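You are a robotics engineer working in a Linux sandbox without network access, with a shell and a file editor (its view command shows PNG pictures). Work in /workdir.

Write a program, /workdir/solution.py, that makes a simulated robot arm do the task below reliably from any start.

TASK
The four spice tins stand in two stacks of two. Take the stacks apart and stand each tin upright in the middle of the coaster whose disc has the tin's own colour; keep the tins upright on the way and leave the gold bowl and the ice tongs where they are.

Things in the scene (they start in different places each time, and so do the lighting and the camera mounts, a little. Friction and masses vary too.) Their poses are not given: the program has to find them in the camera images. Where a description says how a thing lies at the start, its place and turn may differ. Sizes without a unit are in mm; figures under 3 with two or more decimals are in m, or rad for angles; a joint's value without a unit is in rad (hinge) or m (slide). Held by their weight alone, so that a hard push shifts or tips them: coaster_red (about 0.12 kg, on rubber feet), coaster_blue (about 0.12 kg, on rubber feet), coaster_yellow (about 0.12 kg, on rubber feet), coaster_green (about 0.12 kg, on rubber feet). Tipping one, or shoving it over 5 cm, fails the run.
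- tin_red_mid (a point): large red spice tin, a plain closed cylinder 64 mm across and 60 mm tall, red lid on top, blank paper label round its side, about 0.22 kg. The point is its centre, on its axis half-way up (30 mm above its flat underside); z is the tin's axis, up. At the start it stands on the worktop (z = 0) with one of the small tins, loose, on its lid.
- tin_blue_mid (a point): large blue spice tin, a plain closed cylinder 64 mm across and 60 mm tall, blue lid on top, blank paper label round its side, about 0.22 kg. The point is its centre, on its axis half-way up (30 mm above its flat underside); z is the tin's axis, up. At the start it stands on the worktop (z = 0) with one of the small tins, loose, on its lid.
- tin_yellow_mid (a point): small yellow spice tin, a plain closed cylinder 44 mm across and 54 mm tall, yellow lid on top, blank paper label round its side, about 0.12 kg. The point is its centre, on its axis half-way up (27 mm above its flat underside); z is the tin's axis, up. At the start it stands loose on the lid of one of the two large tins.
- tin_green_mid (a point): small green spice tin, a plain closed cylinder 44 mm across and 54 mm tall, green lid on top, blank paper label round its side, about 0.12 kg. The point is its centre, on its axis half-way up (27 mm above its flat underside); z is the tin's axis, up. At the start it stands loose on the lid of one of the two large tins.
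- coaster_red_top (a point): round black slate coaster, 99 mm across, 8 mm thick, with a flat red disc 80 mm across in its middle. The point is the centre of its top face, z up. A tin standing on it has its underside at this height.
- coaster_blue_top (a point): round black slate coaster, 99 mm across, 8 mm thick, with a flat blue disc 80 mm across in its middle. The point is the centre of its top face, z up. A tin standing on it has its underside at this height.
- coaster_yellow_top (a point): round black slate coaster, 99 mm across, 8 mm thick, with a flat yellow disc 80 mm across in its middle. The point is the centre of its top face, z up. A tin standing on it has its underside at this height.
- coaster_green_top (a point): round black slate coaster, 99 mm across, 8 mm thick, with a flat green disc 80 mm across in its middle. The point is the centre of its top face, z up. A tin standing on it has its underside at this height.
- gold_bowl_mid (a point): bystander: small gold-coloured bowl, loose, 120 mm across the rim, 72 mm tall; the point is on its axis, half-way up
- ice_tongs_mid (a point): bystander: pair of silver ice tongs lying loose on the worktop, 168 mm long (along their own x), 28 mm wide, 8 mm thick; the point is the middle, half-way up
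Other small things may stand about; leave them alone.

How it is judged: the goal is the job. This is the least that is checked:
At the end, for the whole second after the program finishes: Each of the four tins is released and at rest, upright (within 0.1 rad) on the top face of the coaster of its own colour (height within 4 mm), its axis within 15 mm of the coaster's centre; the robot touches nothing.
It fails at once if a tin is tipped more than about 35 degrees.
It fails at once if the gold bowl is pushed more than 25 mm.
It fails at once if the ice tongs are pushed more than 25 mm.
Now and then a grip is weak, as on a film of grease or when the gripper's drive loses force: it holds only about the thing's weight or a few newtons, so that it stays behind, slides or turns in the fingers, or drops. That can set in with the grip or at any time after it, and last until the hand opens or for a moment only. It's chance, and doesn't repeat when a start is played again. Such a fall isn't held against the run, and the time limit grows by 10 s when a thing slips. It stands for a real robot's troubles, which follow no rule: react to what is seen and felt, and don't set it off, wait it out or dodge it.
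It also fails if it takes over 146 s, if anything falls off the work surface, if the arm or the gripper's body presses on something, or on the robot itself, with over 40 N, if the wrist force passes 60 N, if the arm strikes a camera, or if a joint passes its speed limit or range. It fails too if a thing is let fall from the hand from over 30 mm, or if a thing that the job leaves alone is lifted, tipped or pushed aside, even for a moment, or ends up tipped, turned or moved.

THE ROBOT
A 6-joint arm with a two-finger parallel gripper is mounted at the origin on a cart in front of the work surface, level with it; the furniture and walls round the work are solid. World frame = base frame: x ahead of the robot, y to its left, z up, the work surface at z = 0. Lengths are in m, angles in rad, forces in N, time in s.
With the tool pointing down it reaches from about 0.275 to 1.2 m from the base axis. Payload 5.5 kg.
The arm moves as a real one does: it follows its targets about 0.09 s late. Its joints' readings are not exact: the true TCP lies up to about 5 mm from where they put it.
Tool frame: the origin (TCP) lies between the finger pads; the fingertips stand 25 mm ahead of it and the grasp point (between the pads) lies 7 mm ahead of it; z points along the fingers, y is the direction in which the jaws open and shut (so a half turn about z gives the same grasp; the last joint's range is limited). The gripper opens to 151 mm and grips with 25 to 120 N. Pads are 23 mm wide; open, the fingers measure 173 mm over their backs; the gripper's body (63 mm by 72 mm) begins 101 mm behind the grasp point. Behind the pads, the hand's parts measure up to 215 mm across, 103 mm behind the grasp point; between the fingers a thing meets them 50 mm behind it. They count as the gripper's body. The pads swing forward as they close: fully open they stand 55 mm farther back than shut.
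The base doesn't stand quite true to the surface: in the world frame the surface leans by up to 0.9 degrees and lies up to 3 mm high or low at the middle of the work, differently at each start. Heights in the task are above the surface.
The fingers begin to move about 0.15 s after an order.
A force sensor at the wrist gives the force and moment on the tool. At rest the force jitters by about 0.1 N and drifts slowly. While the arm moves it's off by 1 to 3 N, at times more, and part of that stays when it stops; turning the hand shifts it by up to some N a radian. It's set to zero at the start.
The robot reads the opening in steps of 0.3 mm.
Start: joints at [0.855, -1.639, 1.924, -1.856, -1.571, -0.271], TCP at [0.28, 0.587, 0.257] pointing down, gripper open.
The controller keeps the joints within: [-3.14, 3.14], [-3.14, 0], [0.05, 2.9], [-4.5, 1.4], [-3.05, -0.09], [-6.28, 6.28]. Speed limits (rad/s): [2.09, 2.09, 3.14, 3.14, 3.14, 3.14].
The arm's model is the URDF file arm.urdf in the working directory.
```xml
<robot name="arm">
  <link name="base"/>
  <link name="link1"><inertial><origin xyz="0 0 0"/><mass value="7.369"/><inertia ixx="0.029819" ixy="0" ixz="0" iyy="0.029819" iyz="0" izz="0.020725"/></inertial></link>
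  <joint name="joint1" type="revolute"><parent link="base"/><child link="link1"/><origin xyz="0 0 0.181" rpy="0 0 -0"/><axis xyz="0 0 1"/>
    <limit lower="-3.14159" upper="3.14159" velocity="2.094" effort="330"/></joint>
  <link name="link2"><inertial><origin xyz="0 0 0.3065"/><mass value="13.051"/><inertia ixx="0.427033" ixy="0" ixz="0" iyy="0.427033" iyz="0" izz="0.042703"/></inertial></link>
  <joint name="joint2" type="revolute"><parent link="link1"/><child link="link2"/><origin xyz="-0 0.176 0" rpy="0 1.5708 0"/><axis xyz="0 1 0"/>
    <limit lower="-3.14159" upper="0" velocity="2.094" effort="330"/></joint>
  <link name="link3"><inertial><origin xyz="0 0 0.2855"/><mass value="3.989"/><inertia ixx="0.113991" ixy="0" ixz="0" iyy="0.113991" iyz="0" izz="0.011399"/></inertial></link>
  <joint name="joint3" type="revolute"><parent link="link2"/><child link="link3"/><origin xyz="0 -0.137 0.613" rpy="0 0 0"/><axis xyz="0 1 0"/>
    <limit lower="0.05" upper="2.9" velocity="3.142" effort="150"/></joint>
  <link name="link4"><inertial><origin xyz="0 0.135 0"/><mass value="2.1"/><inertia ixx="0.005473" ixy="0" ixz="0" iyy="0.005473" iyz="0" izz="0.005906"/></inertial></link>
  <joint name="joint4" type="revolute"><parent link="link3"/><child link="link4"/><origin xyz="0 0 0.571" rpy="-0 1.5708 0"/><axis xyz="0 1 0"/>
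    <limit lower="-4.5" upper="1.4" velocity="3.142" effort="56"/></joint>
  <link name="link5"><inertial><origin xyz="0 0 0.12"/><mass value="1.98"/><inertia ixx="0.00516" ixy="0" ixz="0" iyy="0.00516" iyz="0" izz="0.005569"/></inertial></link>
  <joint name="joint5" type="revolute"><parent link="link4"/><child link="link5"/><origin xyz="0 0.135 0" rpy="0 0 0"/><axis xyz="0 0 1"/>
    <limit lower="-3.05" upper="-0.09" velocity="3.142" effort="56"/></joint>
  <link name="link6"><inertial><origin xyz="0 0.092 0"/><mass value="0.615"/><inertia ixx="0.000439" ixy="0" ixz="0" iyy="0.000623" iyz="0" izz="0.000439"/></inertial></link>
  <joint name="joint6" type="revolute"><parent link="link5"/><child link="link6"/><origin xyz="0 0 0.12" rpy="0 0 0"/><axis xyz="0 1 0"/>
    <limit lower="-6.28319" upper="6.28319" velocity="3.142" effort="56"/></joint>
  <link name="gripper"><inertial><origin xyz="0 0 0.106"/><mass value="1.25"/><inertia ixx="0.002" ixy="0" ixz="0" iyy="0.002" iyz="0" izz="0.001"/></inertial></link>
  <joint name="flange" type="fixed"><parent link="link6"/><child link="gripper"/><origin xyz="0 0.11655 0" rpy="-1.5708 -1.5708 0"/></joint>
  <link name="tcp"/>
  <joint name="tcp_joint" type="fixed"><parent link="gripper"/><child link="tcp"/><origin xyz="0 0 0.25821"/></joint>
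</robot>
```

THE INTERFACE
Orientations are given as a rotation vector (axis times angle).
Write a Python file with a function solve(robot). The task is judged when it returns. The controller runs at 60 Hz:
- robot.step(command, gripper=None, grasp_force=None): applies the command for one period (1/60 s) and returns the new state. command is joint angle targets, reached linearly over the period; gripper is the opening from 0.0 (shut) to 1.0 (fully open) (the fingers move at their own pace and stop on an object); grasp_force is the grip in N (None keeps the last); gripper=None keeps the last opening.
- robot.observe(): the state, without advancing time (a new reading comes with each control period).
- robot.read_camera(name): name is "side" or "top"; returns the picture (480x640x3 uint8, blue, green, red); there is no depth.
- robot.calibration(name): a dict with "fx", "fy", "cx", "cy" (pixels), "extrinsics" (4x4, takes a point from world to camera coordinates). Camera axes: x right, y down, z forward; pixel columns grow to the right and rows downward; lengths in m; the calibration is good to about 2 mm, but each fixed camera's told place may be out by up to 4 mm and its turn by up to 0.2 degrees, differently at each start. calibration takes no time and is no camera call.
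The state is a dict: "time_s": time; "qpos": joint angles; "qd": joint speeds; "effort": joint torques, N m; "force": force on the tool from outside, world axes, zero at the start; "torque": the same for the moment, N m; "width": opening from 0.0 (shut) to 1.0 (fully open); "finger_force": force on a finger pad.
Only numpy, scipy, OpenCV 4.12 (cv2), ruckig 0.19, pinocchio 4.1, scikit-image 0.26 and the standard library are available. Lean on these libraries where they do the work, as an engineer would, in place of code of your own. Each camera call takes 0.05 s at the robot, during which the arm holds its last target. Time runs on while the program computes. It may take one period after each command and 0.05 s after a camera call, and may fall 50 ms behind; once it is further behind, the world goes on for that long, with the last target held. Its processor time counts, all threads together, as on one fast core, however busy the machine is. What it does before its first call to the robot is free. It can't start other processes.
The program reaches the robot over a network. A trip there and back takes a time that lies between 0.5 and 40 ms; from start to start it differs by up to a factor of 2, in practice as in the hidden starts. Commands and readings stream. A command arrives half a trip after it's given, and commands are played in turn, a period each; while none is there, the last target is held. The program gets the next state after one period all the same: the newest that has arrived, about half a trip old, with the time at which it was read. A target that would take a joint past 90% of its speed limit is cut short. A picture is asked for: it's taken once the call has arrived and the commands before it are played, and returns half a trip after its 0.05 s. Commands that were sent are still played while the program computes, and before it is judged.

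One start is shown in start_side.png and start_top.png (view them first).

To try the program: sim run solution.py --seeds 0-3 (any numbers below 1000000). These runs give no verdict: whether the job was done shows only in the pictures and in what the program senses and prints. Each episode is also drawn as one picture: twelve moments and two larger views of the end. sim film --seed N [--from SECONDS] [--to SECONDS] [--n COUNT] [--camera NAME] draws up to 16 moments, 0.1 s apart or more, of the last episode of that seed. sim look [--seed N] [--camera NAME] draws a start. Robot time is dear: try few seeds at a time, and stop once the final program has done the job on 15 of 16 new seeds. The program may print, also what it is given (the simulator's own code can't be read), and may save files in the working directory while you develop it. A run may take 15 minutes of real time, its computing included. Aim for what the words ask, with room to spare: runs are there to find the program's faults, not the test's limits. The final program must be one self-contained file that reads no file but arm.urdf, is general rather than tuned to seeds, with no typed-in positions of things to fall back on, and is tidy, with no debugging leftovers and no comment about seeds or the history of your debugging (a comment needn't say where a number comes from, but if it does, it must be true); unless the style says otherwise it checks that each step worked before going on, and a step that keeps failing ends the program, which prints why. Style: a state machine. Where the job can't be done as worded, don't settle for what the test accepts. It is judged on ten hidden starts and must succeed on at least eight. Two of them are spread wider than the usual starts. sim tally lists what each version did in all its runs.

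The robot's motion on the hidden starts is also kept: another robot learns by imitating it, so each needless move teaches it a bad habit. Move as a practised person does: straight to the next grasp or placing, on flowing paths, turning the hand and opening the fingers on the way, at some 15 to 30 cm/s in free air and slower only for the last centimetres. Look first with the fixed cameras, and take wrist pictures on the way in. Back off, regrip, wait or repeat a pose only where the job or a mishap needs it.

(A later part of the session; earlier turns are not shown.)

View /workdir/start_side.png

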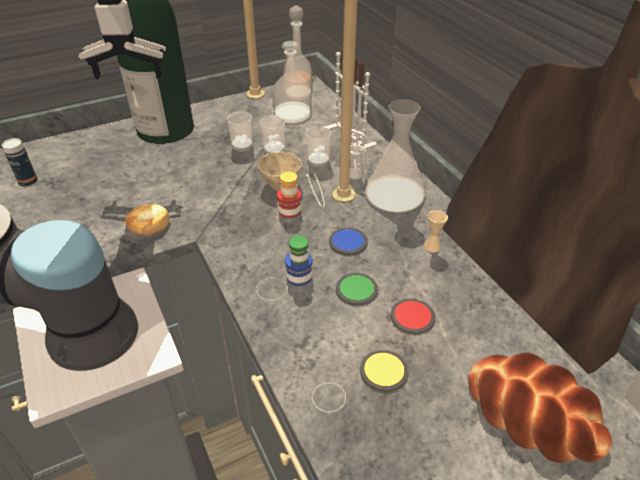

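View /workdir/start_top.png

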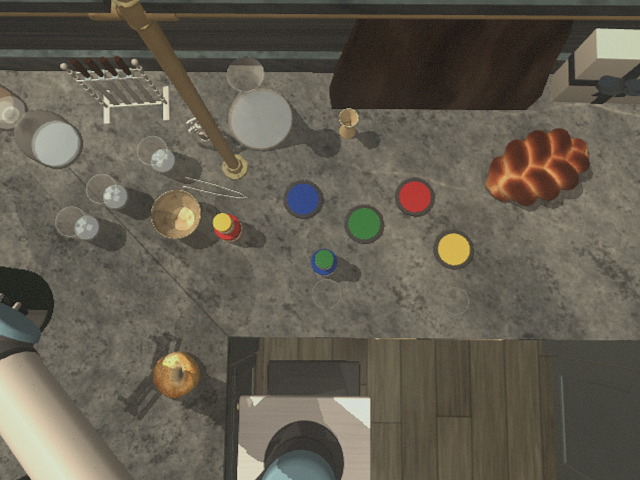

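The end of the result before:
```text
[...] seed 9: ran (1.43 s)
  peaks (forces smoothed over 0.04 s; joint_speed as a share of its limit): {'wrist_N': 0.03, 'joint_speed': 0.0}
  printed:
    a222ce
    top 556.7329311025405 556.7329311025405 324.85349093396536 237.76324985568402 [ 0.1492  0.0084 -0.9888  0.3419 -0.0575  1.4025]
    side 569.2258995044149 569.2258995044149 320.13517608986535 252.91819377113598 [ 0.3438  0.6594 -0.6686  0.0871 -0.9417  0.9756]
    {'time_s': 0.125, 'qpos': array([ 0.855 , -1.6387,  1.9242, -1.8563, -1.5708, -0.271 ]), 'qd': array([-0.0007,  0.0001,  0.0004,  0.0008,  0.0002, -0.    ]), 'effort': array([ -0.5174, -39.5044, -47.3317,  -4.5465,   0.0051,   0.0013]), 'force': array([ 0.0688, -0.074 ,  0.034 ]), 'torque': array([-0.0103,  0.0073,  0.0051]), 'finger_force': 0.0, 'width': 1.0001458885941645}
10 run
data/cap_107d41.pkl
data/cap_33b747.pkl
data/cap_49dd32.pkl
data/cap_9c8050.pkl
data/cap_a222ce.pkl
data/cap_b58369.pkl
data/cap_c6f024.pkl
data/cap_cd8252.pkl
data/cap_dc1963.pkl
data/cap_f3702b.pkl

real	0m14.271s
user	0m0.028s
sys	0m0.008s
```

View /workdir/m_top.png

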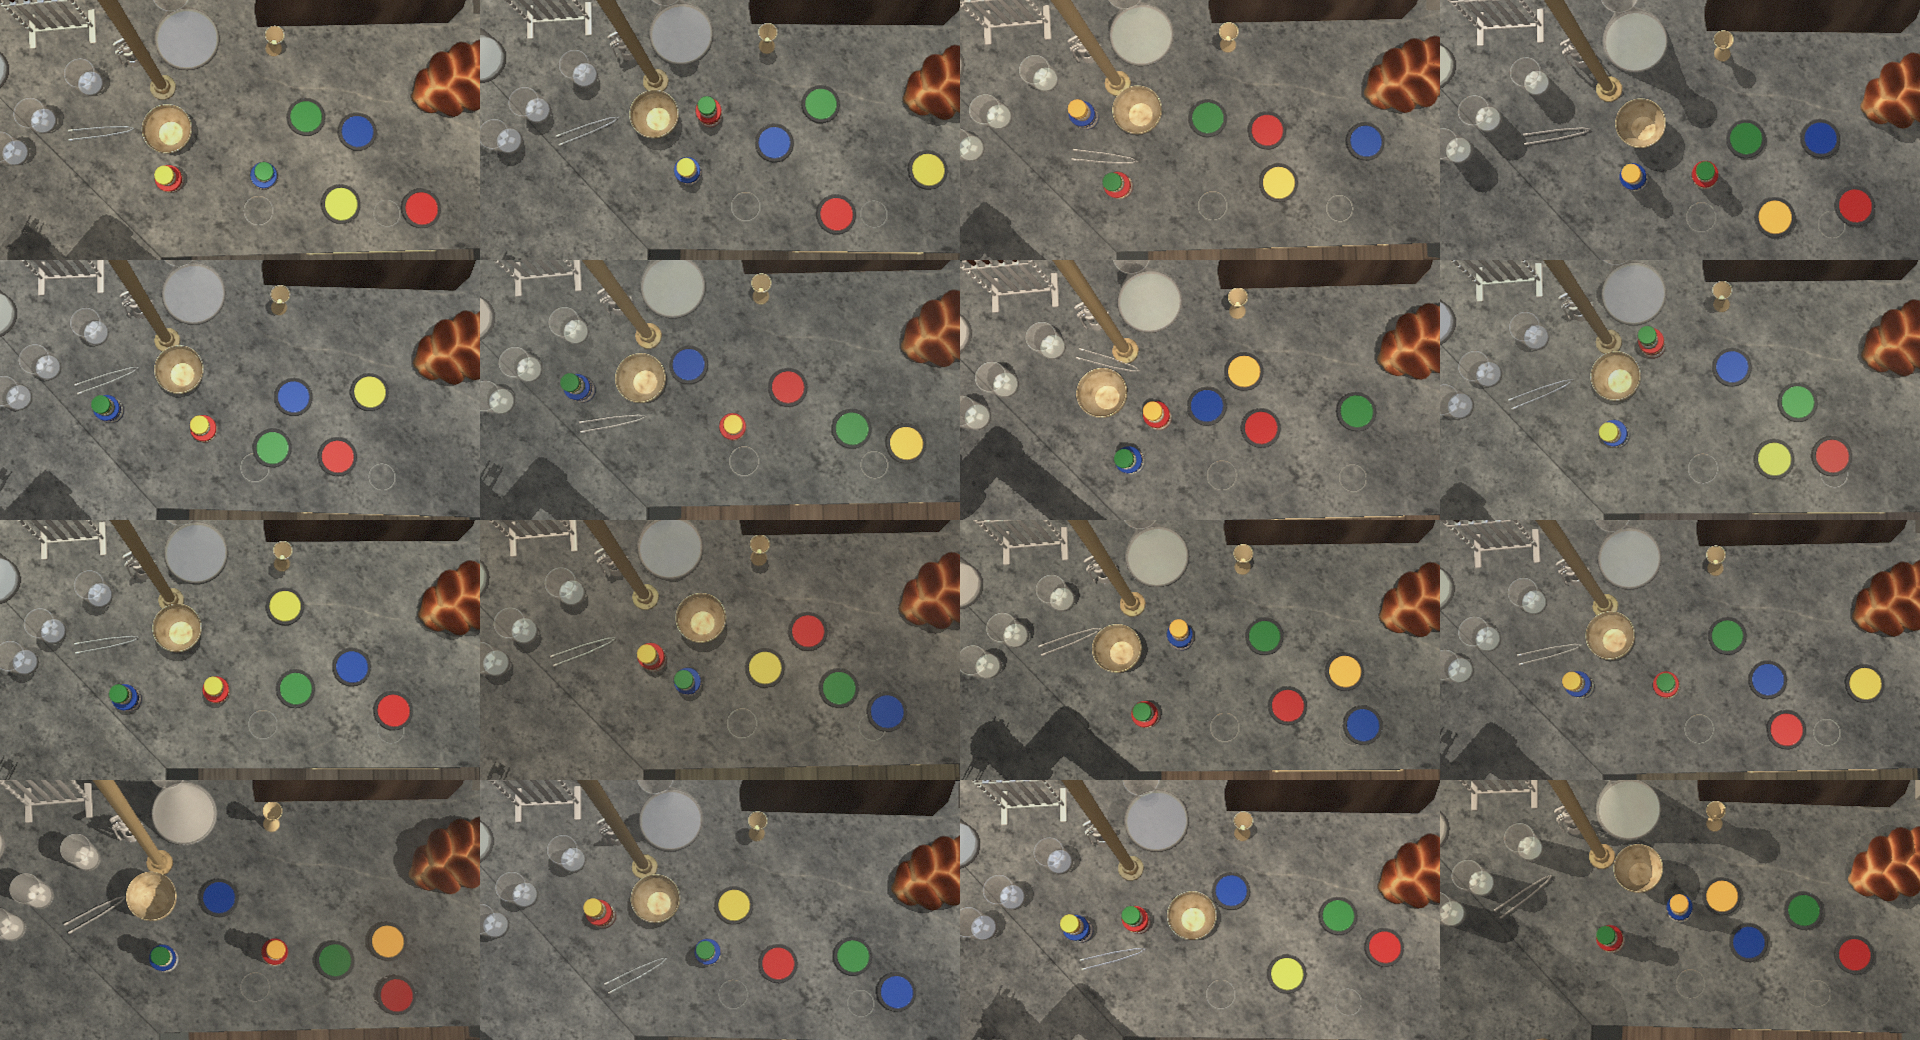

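```bash
cd /workdir; i=0; for h in 33b747 107d41 c6f024 dc1963 f3702b b58369 9c8050 cd8252 49dd32 a222ce; do mv data/cap_$h.pkl data/s$i.pkl; i=$((i+1)); done
cat > util.py <<'E'
import pickle,numpy as np,cv2
np.set_printoptions(precision=4,suppress=True,linewidth=160)
def load(s): return pickle.load(open(f'data/s{s}.pkl','rb'))
def P(k): return np.array([[k['fx'],0,k['cx']],[0,k['fy'],k['cy']],[0,0,1]])@np.array(k['extrinsics'])[:3]
def tri(d,t,s):
    X=cv2.triangulatePoints(P(d['top'][1]),P(d['side'][1]),np.float64(t).reshape(2,1),np.float64(s).reshape(2,1)).ravel(); return X[:3]/X[3]
def ortho(img,k,z=0,res=.002):
    x,y=np.meshgrid(np.arange(1.1,.2,-res),np.arange(.8,-.7,-res),indexing='ij')
    u=np.stack([x,y,0*x+z,0*x+1],-1)@P(k).T
    return cv2.remap(img,(u[...,0]/u[...,2]).astype('f'),(u[...,1]/u[...,2]).astype('f'),cv2.INTER_LINEAR)
E
python3 -c "
from util import *
d=load(0)
print(np.abs(d['top'][0].astype(int)-cv2.imread('start_top.png')).mean())
a=cv2.resize(d['top'][0][40:300,40:400],None,fx=4,fy=4,interpolation=cv2.INTER_CUBIC);cv2.imwrite('a.png',a)
a=cv2.resize(d['side'][0][0:310,60:470],None,fx=4,fy=4,interpolation=cv2.INTER_CUBIC);cv2.imwrite('b.png',a)
cv2.imwrite('c.png',np.hstack([np.mean([ortho(*load(s)[c]) for s in range(10)],0) for c in ('top','side')]).astype('uint8'))
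import pinocchio as pin
m=pin.buildModelFromUrdf('arm.urdf');D=m.createData();pin.framesForwardKinematics(m,D,np.array([0,-1.639,1.924,-1.856,-1.571,0]))
for f,o in zip(m.frames,D.oMf): print(f.name,o.translation)
print(o.rotation)
"
```

View /workdir/a.png

View /workdir/b.png

View /workdir/c.png

```text
19.28868381076389
universe [0. 0. 0.]
base [0. 0. 0.]
joint1 [0.    0.    0.181]
link1 [0.    0.    0.181]
joint2 [0.    0.176 0.181]
link2 [0.    0.176 0.181]
joint3 [-0.0418  0.039   0.7926]
link3 [-0.0418  0.039   0.7926]
joint4 [0.5062 0.039  0.632 ]
link4 [0.5062 0.039  0.632 ]
joint5 [0.5062 0.174  0.632 ]
link5 [0.5062 0.174  0.632 ]
joint6 [0.6262 0.174  0.6321]
link6 [0.6262 0.174  0.6321]
flange [0.6262 0.174  0.5155]
gripper [0.6262 0.174  0.5155]
tcp_joint [0.6263 0.1739 0.2573]
tcp [0.6263 0.1739 0.2573]
[[ 1.      0.      0.0002]
 [ 0.     -1.     -0.0002]
 [ 0.0002  0.0002 -1.    ]]
```

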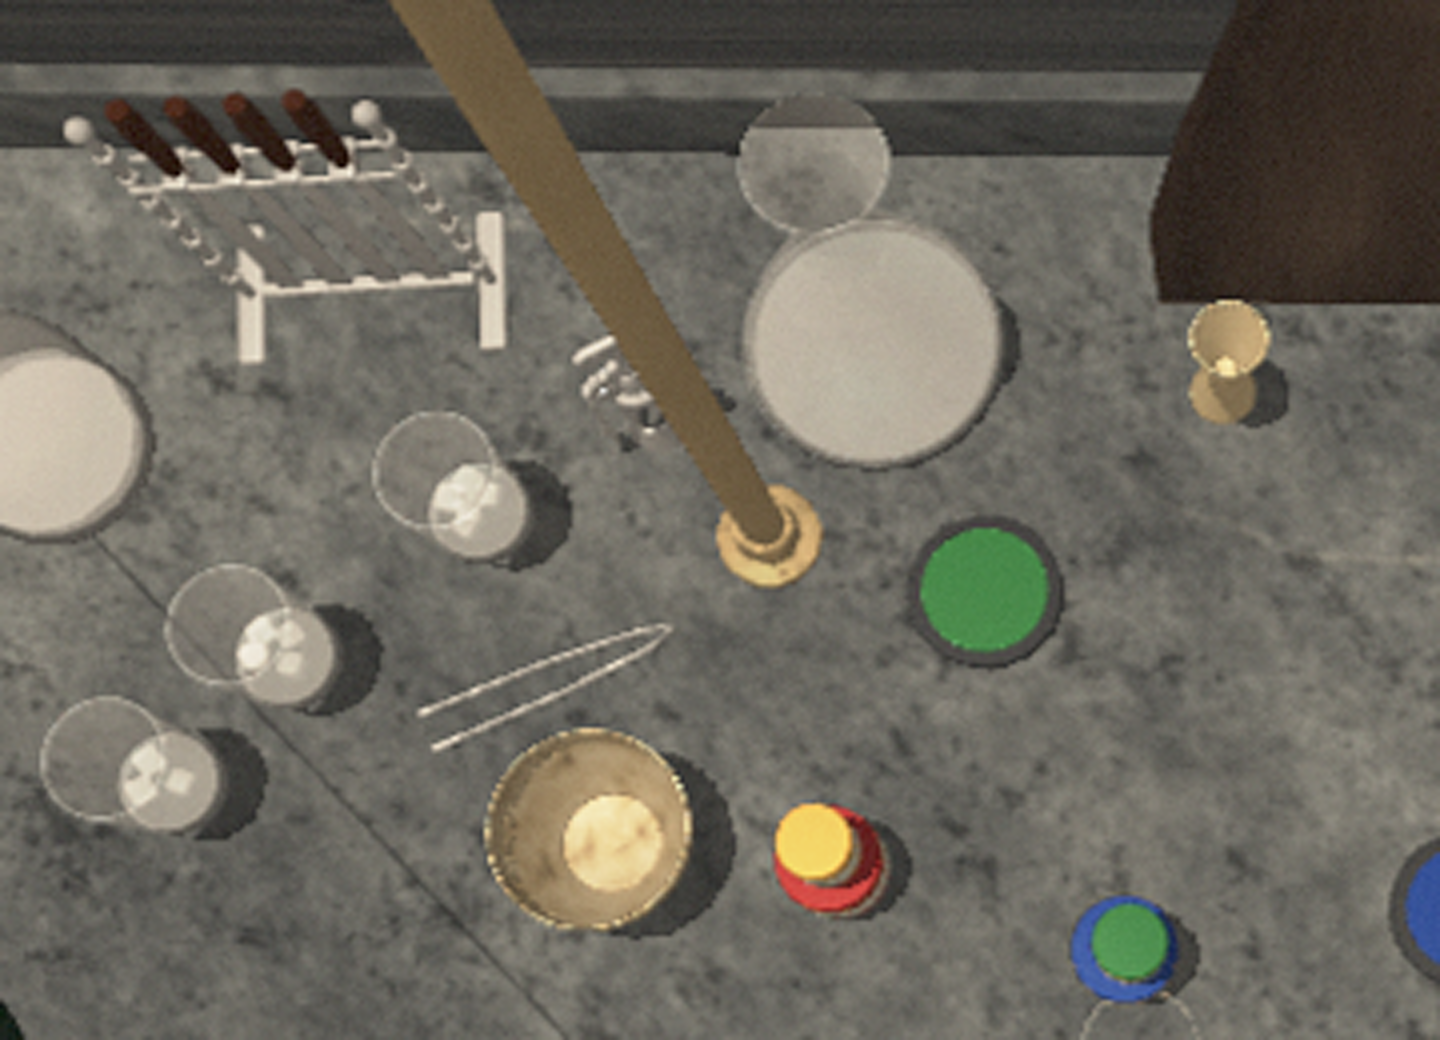

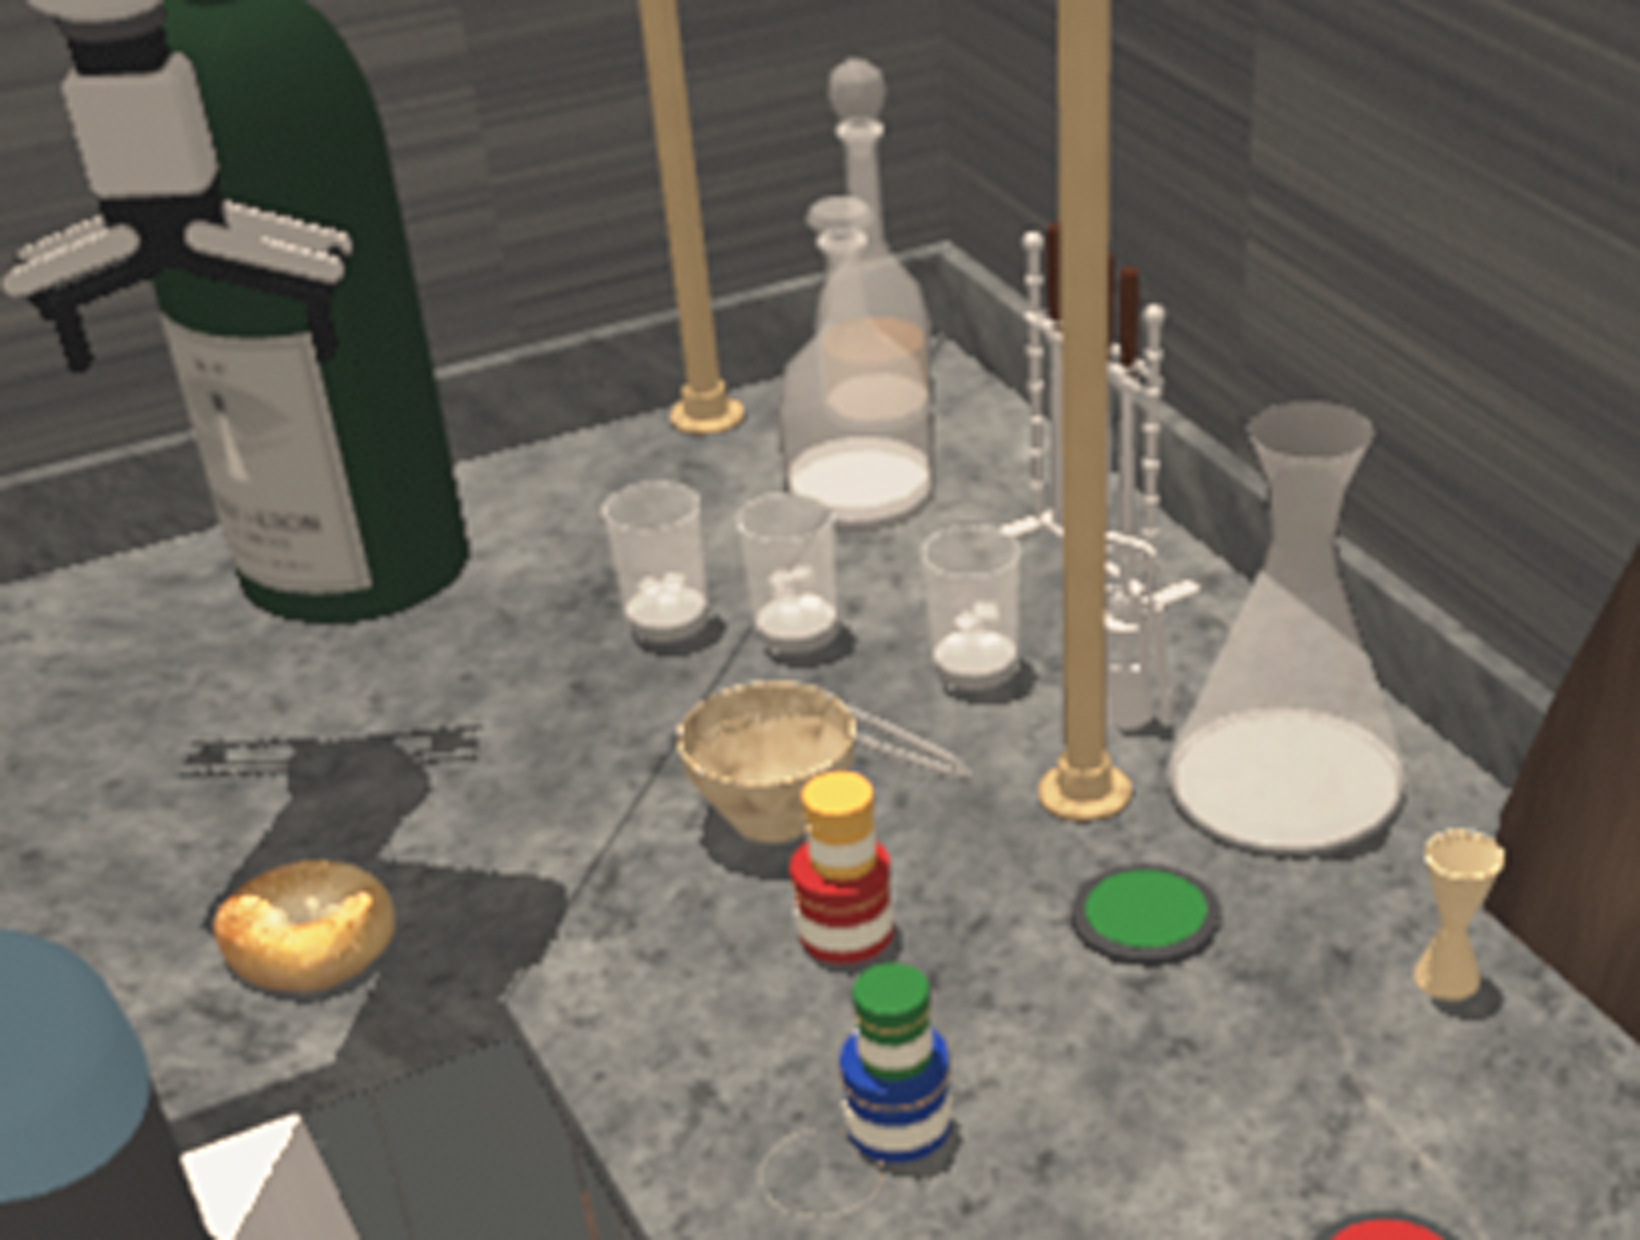

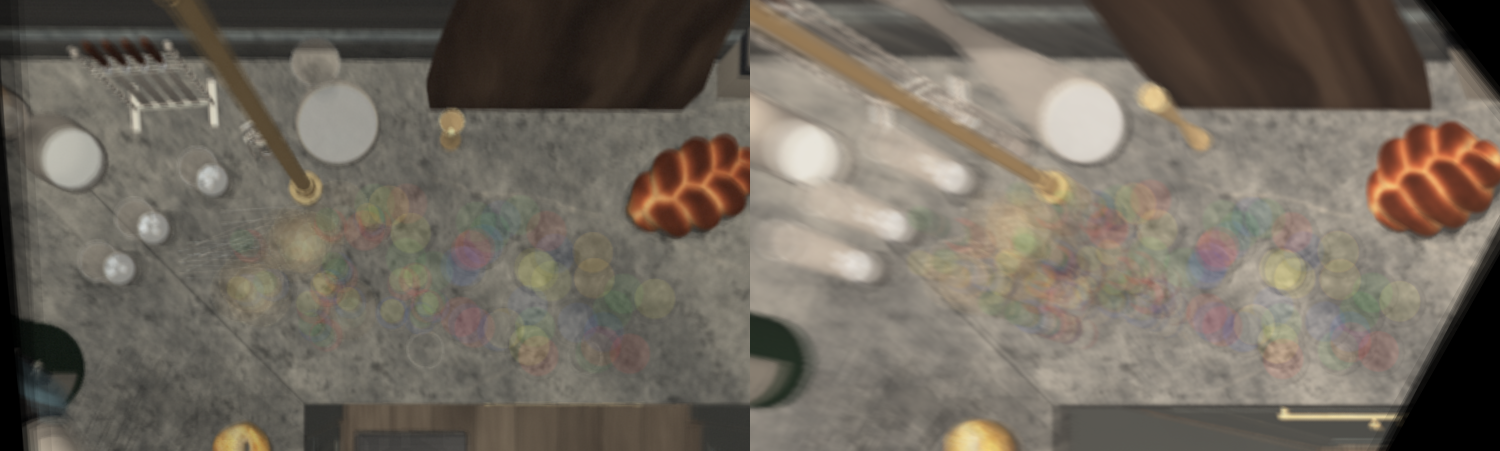

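```bash
cd /workdir; python3 -c "
from util import *
d=load(0)
T=lambda u,v:((u+.5)/4-.5+40,(v+.5)/4-.5+40);S=lambda u,v:((u+.5)/4-.5+60,(v+.5)/4-.5)
for n,t,s in [('pole',(770,536),(1085,793)),('dec top',(814,163),(1310,430)),('dec base',(875,345),(1286,778)),('jig',(1229,337),(1463,853)),('g1',(435,469),(970,550)),('g2',(228,624),(786,517)),('g3',(104,758),(651,504)),('bowl',(588,828),(767,733)),('yel',(814,841),(838,792)),('grn',(1130,941),(892,987)),('coaster',(984,589),(1146,908)),('cork',(600,360),(1110,545))]: print(n,tri(d,T(*t),S(*s)))
def back(c,u,z):
    p=P(d[c][1]);H=np.c_[p[:,:2],p[:,2]*z+p[:,3]];x=np.linalg.solve(H,[*u,1]);return x[:2]/x[2]
print('bottle',back('side',S(240,575),0),back('side',S(468,545),0),back('side',S(350,620),0))
print('bagel',back('side',S(305,925),.02))
for z in np.arange(0,.9,.1):
    u=P(d['top'][1])@[.724,.19,z,1];v=P(d['side'][1])@[.36,.78,z,1];print(z,u[:2]/u[2],v[:2]/v[2])
cv2.imwrite('a.png',cv2.resize(np.hstack([d['top'][0],d['side'][0]]),None,fx=1.5,fy=1.5))
"; for s in $(seq 24 59); do p=$(sim look --seed $s --camera top | sed 's/picture: //'); mv $p data/look_${s}_top.png; done
python3 -c "
import cv2,numpy as np
im=[cv2.putText(cv2.imread(f'data/look_{s}_top.png')[90:350,60:540].copy(),str(s),(5,250),0,.8,(255,255,255),2) for s in range(24,60)]
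cv2.imwrite(f'm_top.png',np.vstack([np.hstack(im[i:i+4]) for i in range(0,36,4)]))
"
```

View /workdir/a.png

View /workdir/m_top.png

```text
pole [0.7237 0.1896 0.004 ]
dec top [0.8519 0.1238 0.2767]
dec base [0.8497 0.1246 0.009 ]
jig [ 0.8207 -0.0998  0.1015]
g1 [0.7366 0.3725 0.1047]
g2 [0.6427 0.4898 0.1039]
g3 [0.5616 0.5551 0.1081]
bowl [0.5262 0.28   0.0737]
yel [0.5138 0.1386 0.1165]
grn [ 0.4576 -0.0432  0.115 ]
coaster [0.6882 0.052  0.0095]
cork [0.7912 0.2665 0.1437]
bottle [0.2896 0.8181] [0.4658 0.764 ] [0.3459 0.7016]
bagel [0.2006 0.3145]
0.0 [231.7414 175.124 ] [144.0973 142.5562]
0.1 [224.5471 164.1993] [136.9178 114.8237]
0.2 [216.1939 151.5147] [129.1882  84.9665]
0.30000000000000004 [206.3772 136.6076] [120.8429  52.7308]
0.4 [194.6753 118.838 ] [111.8051  17.8204]
0.5 [180.4877  97.2936] [101.985  -20.1119]
0.6000000000000001 [162.928   70.6287] [ 91.2765 -61.4761]
0.7000000000000001 [140.6321  36.7716] [  79.5531 -106.7602]
0.8 [111.3851  -7.641 ] [  66.6635 -156.5491]
```

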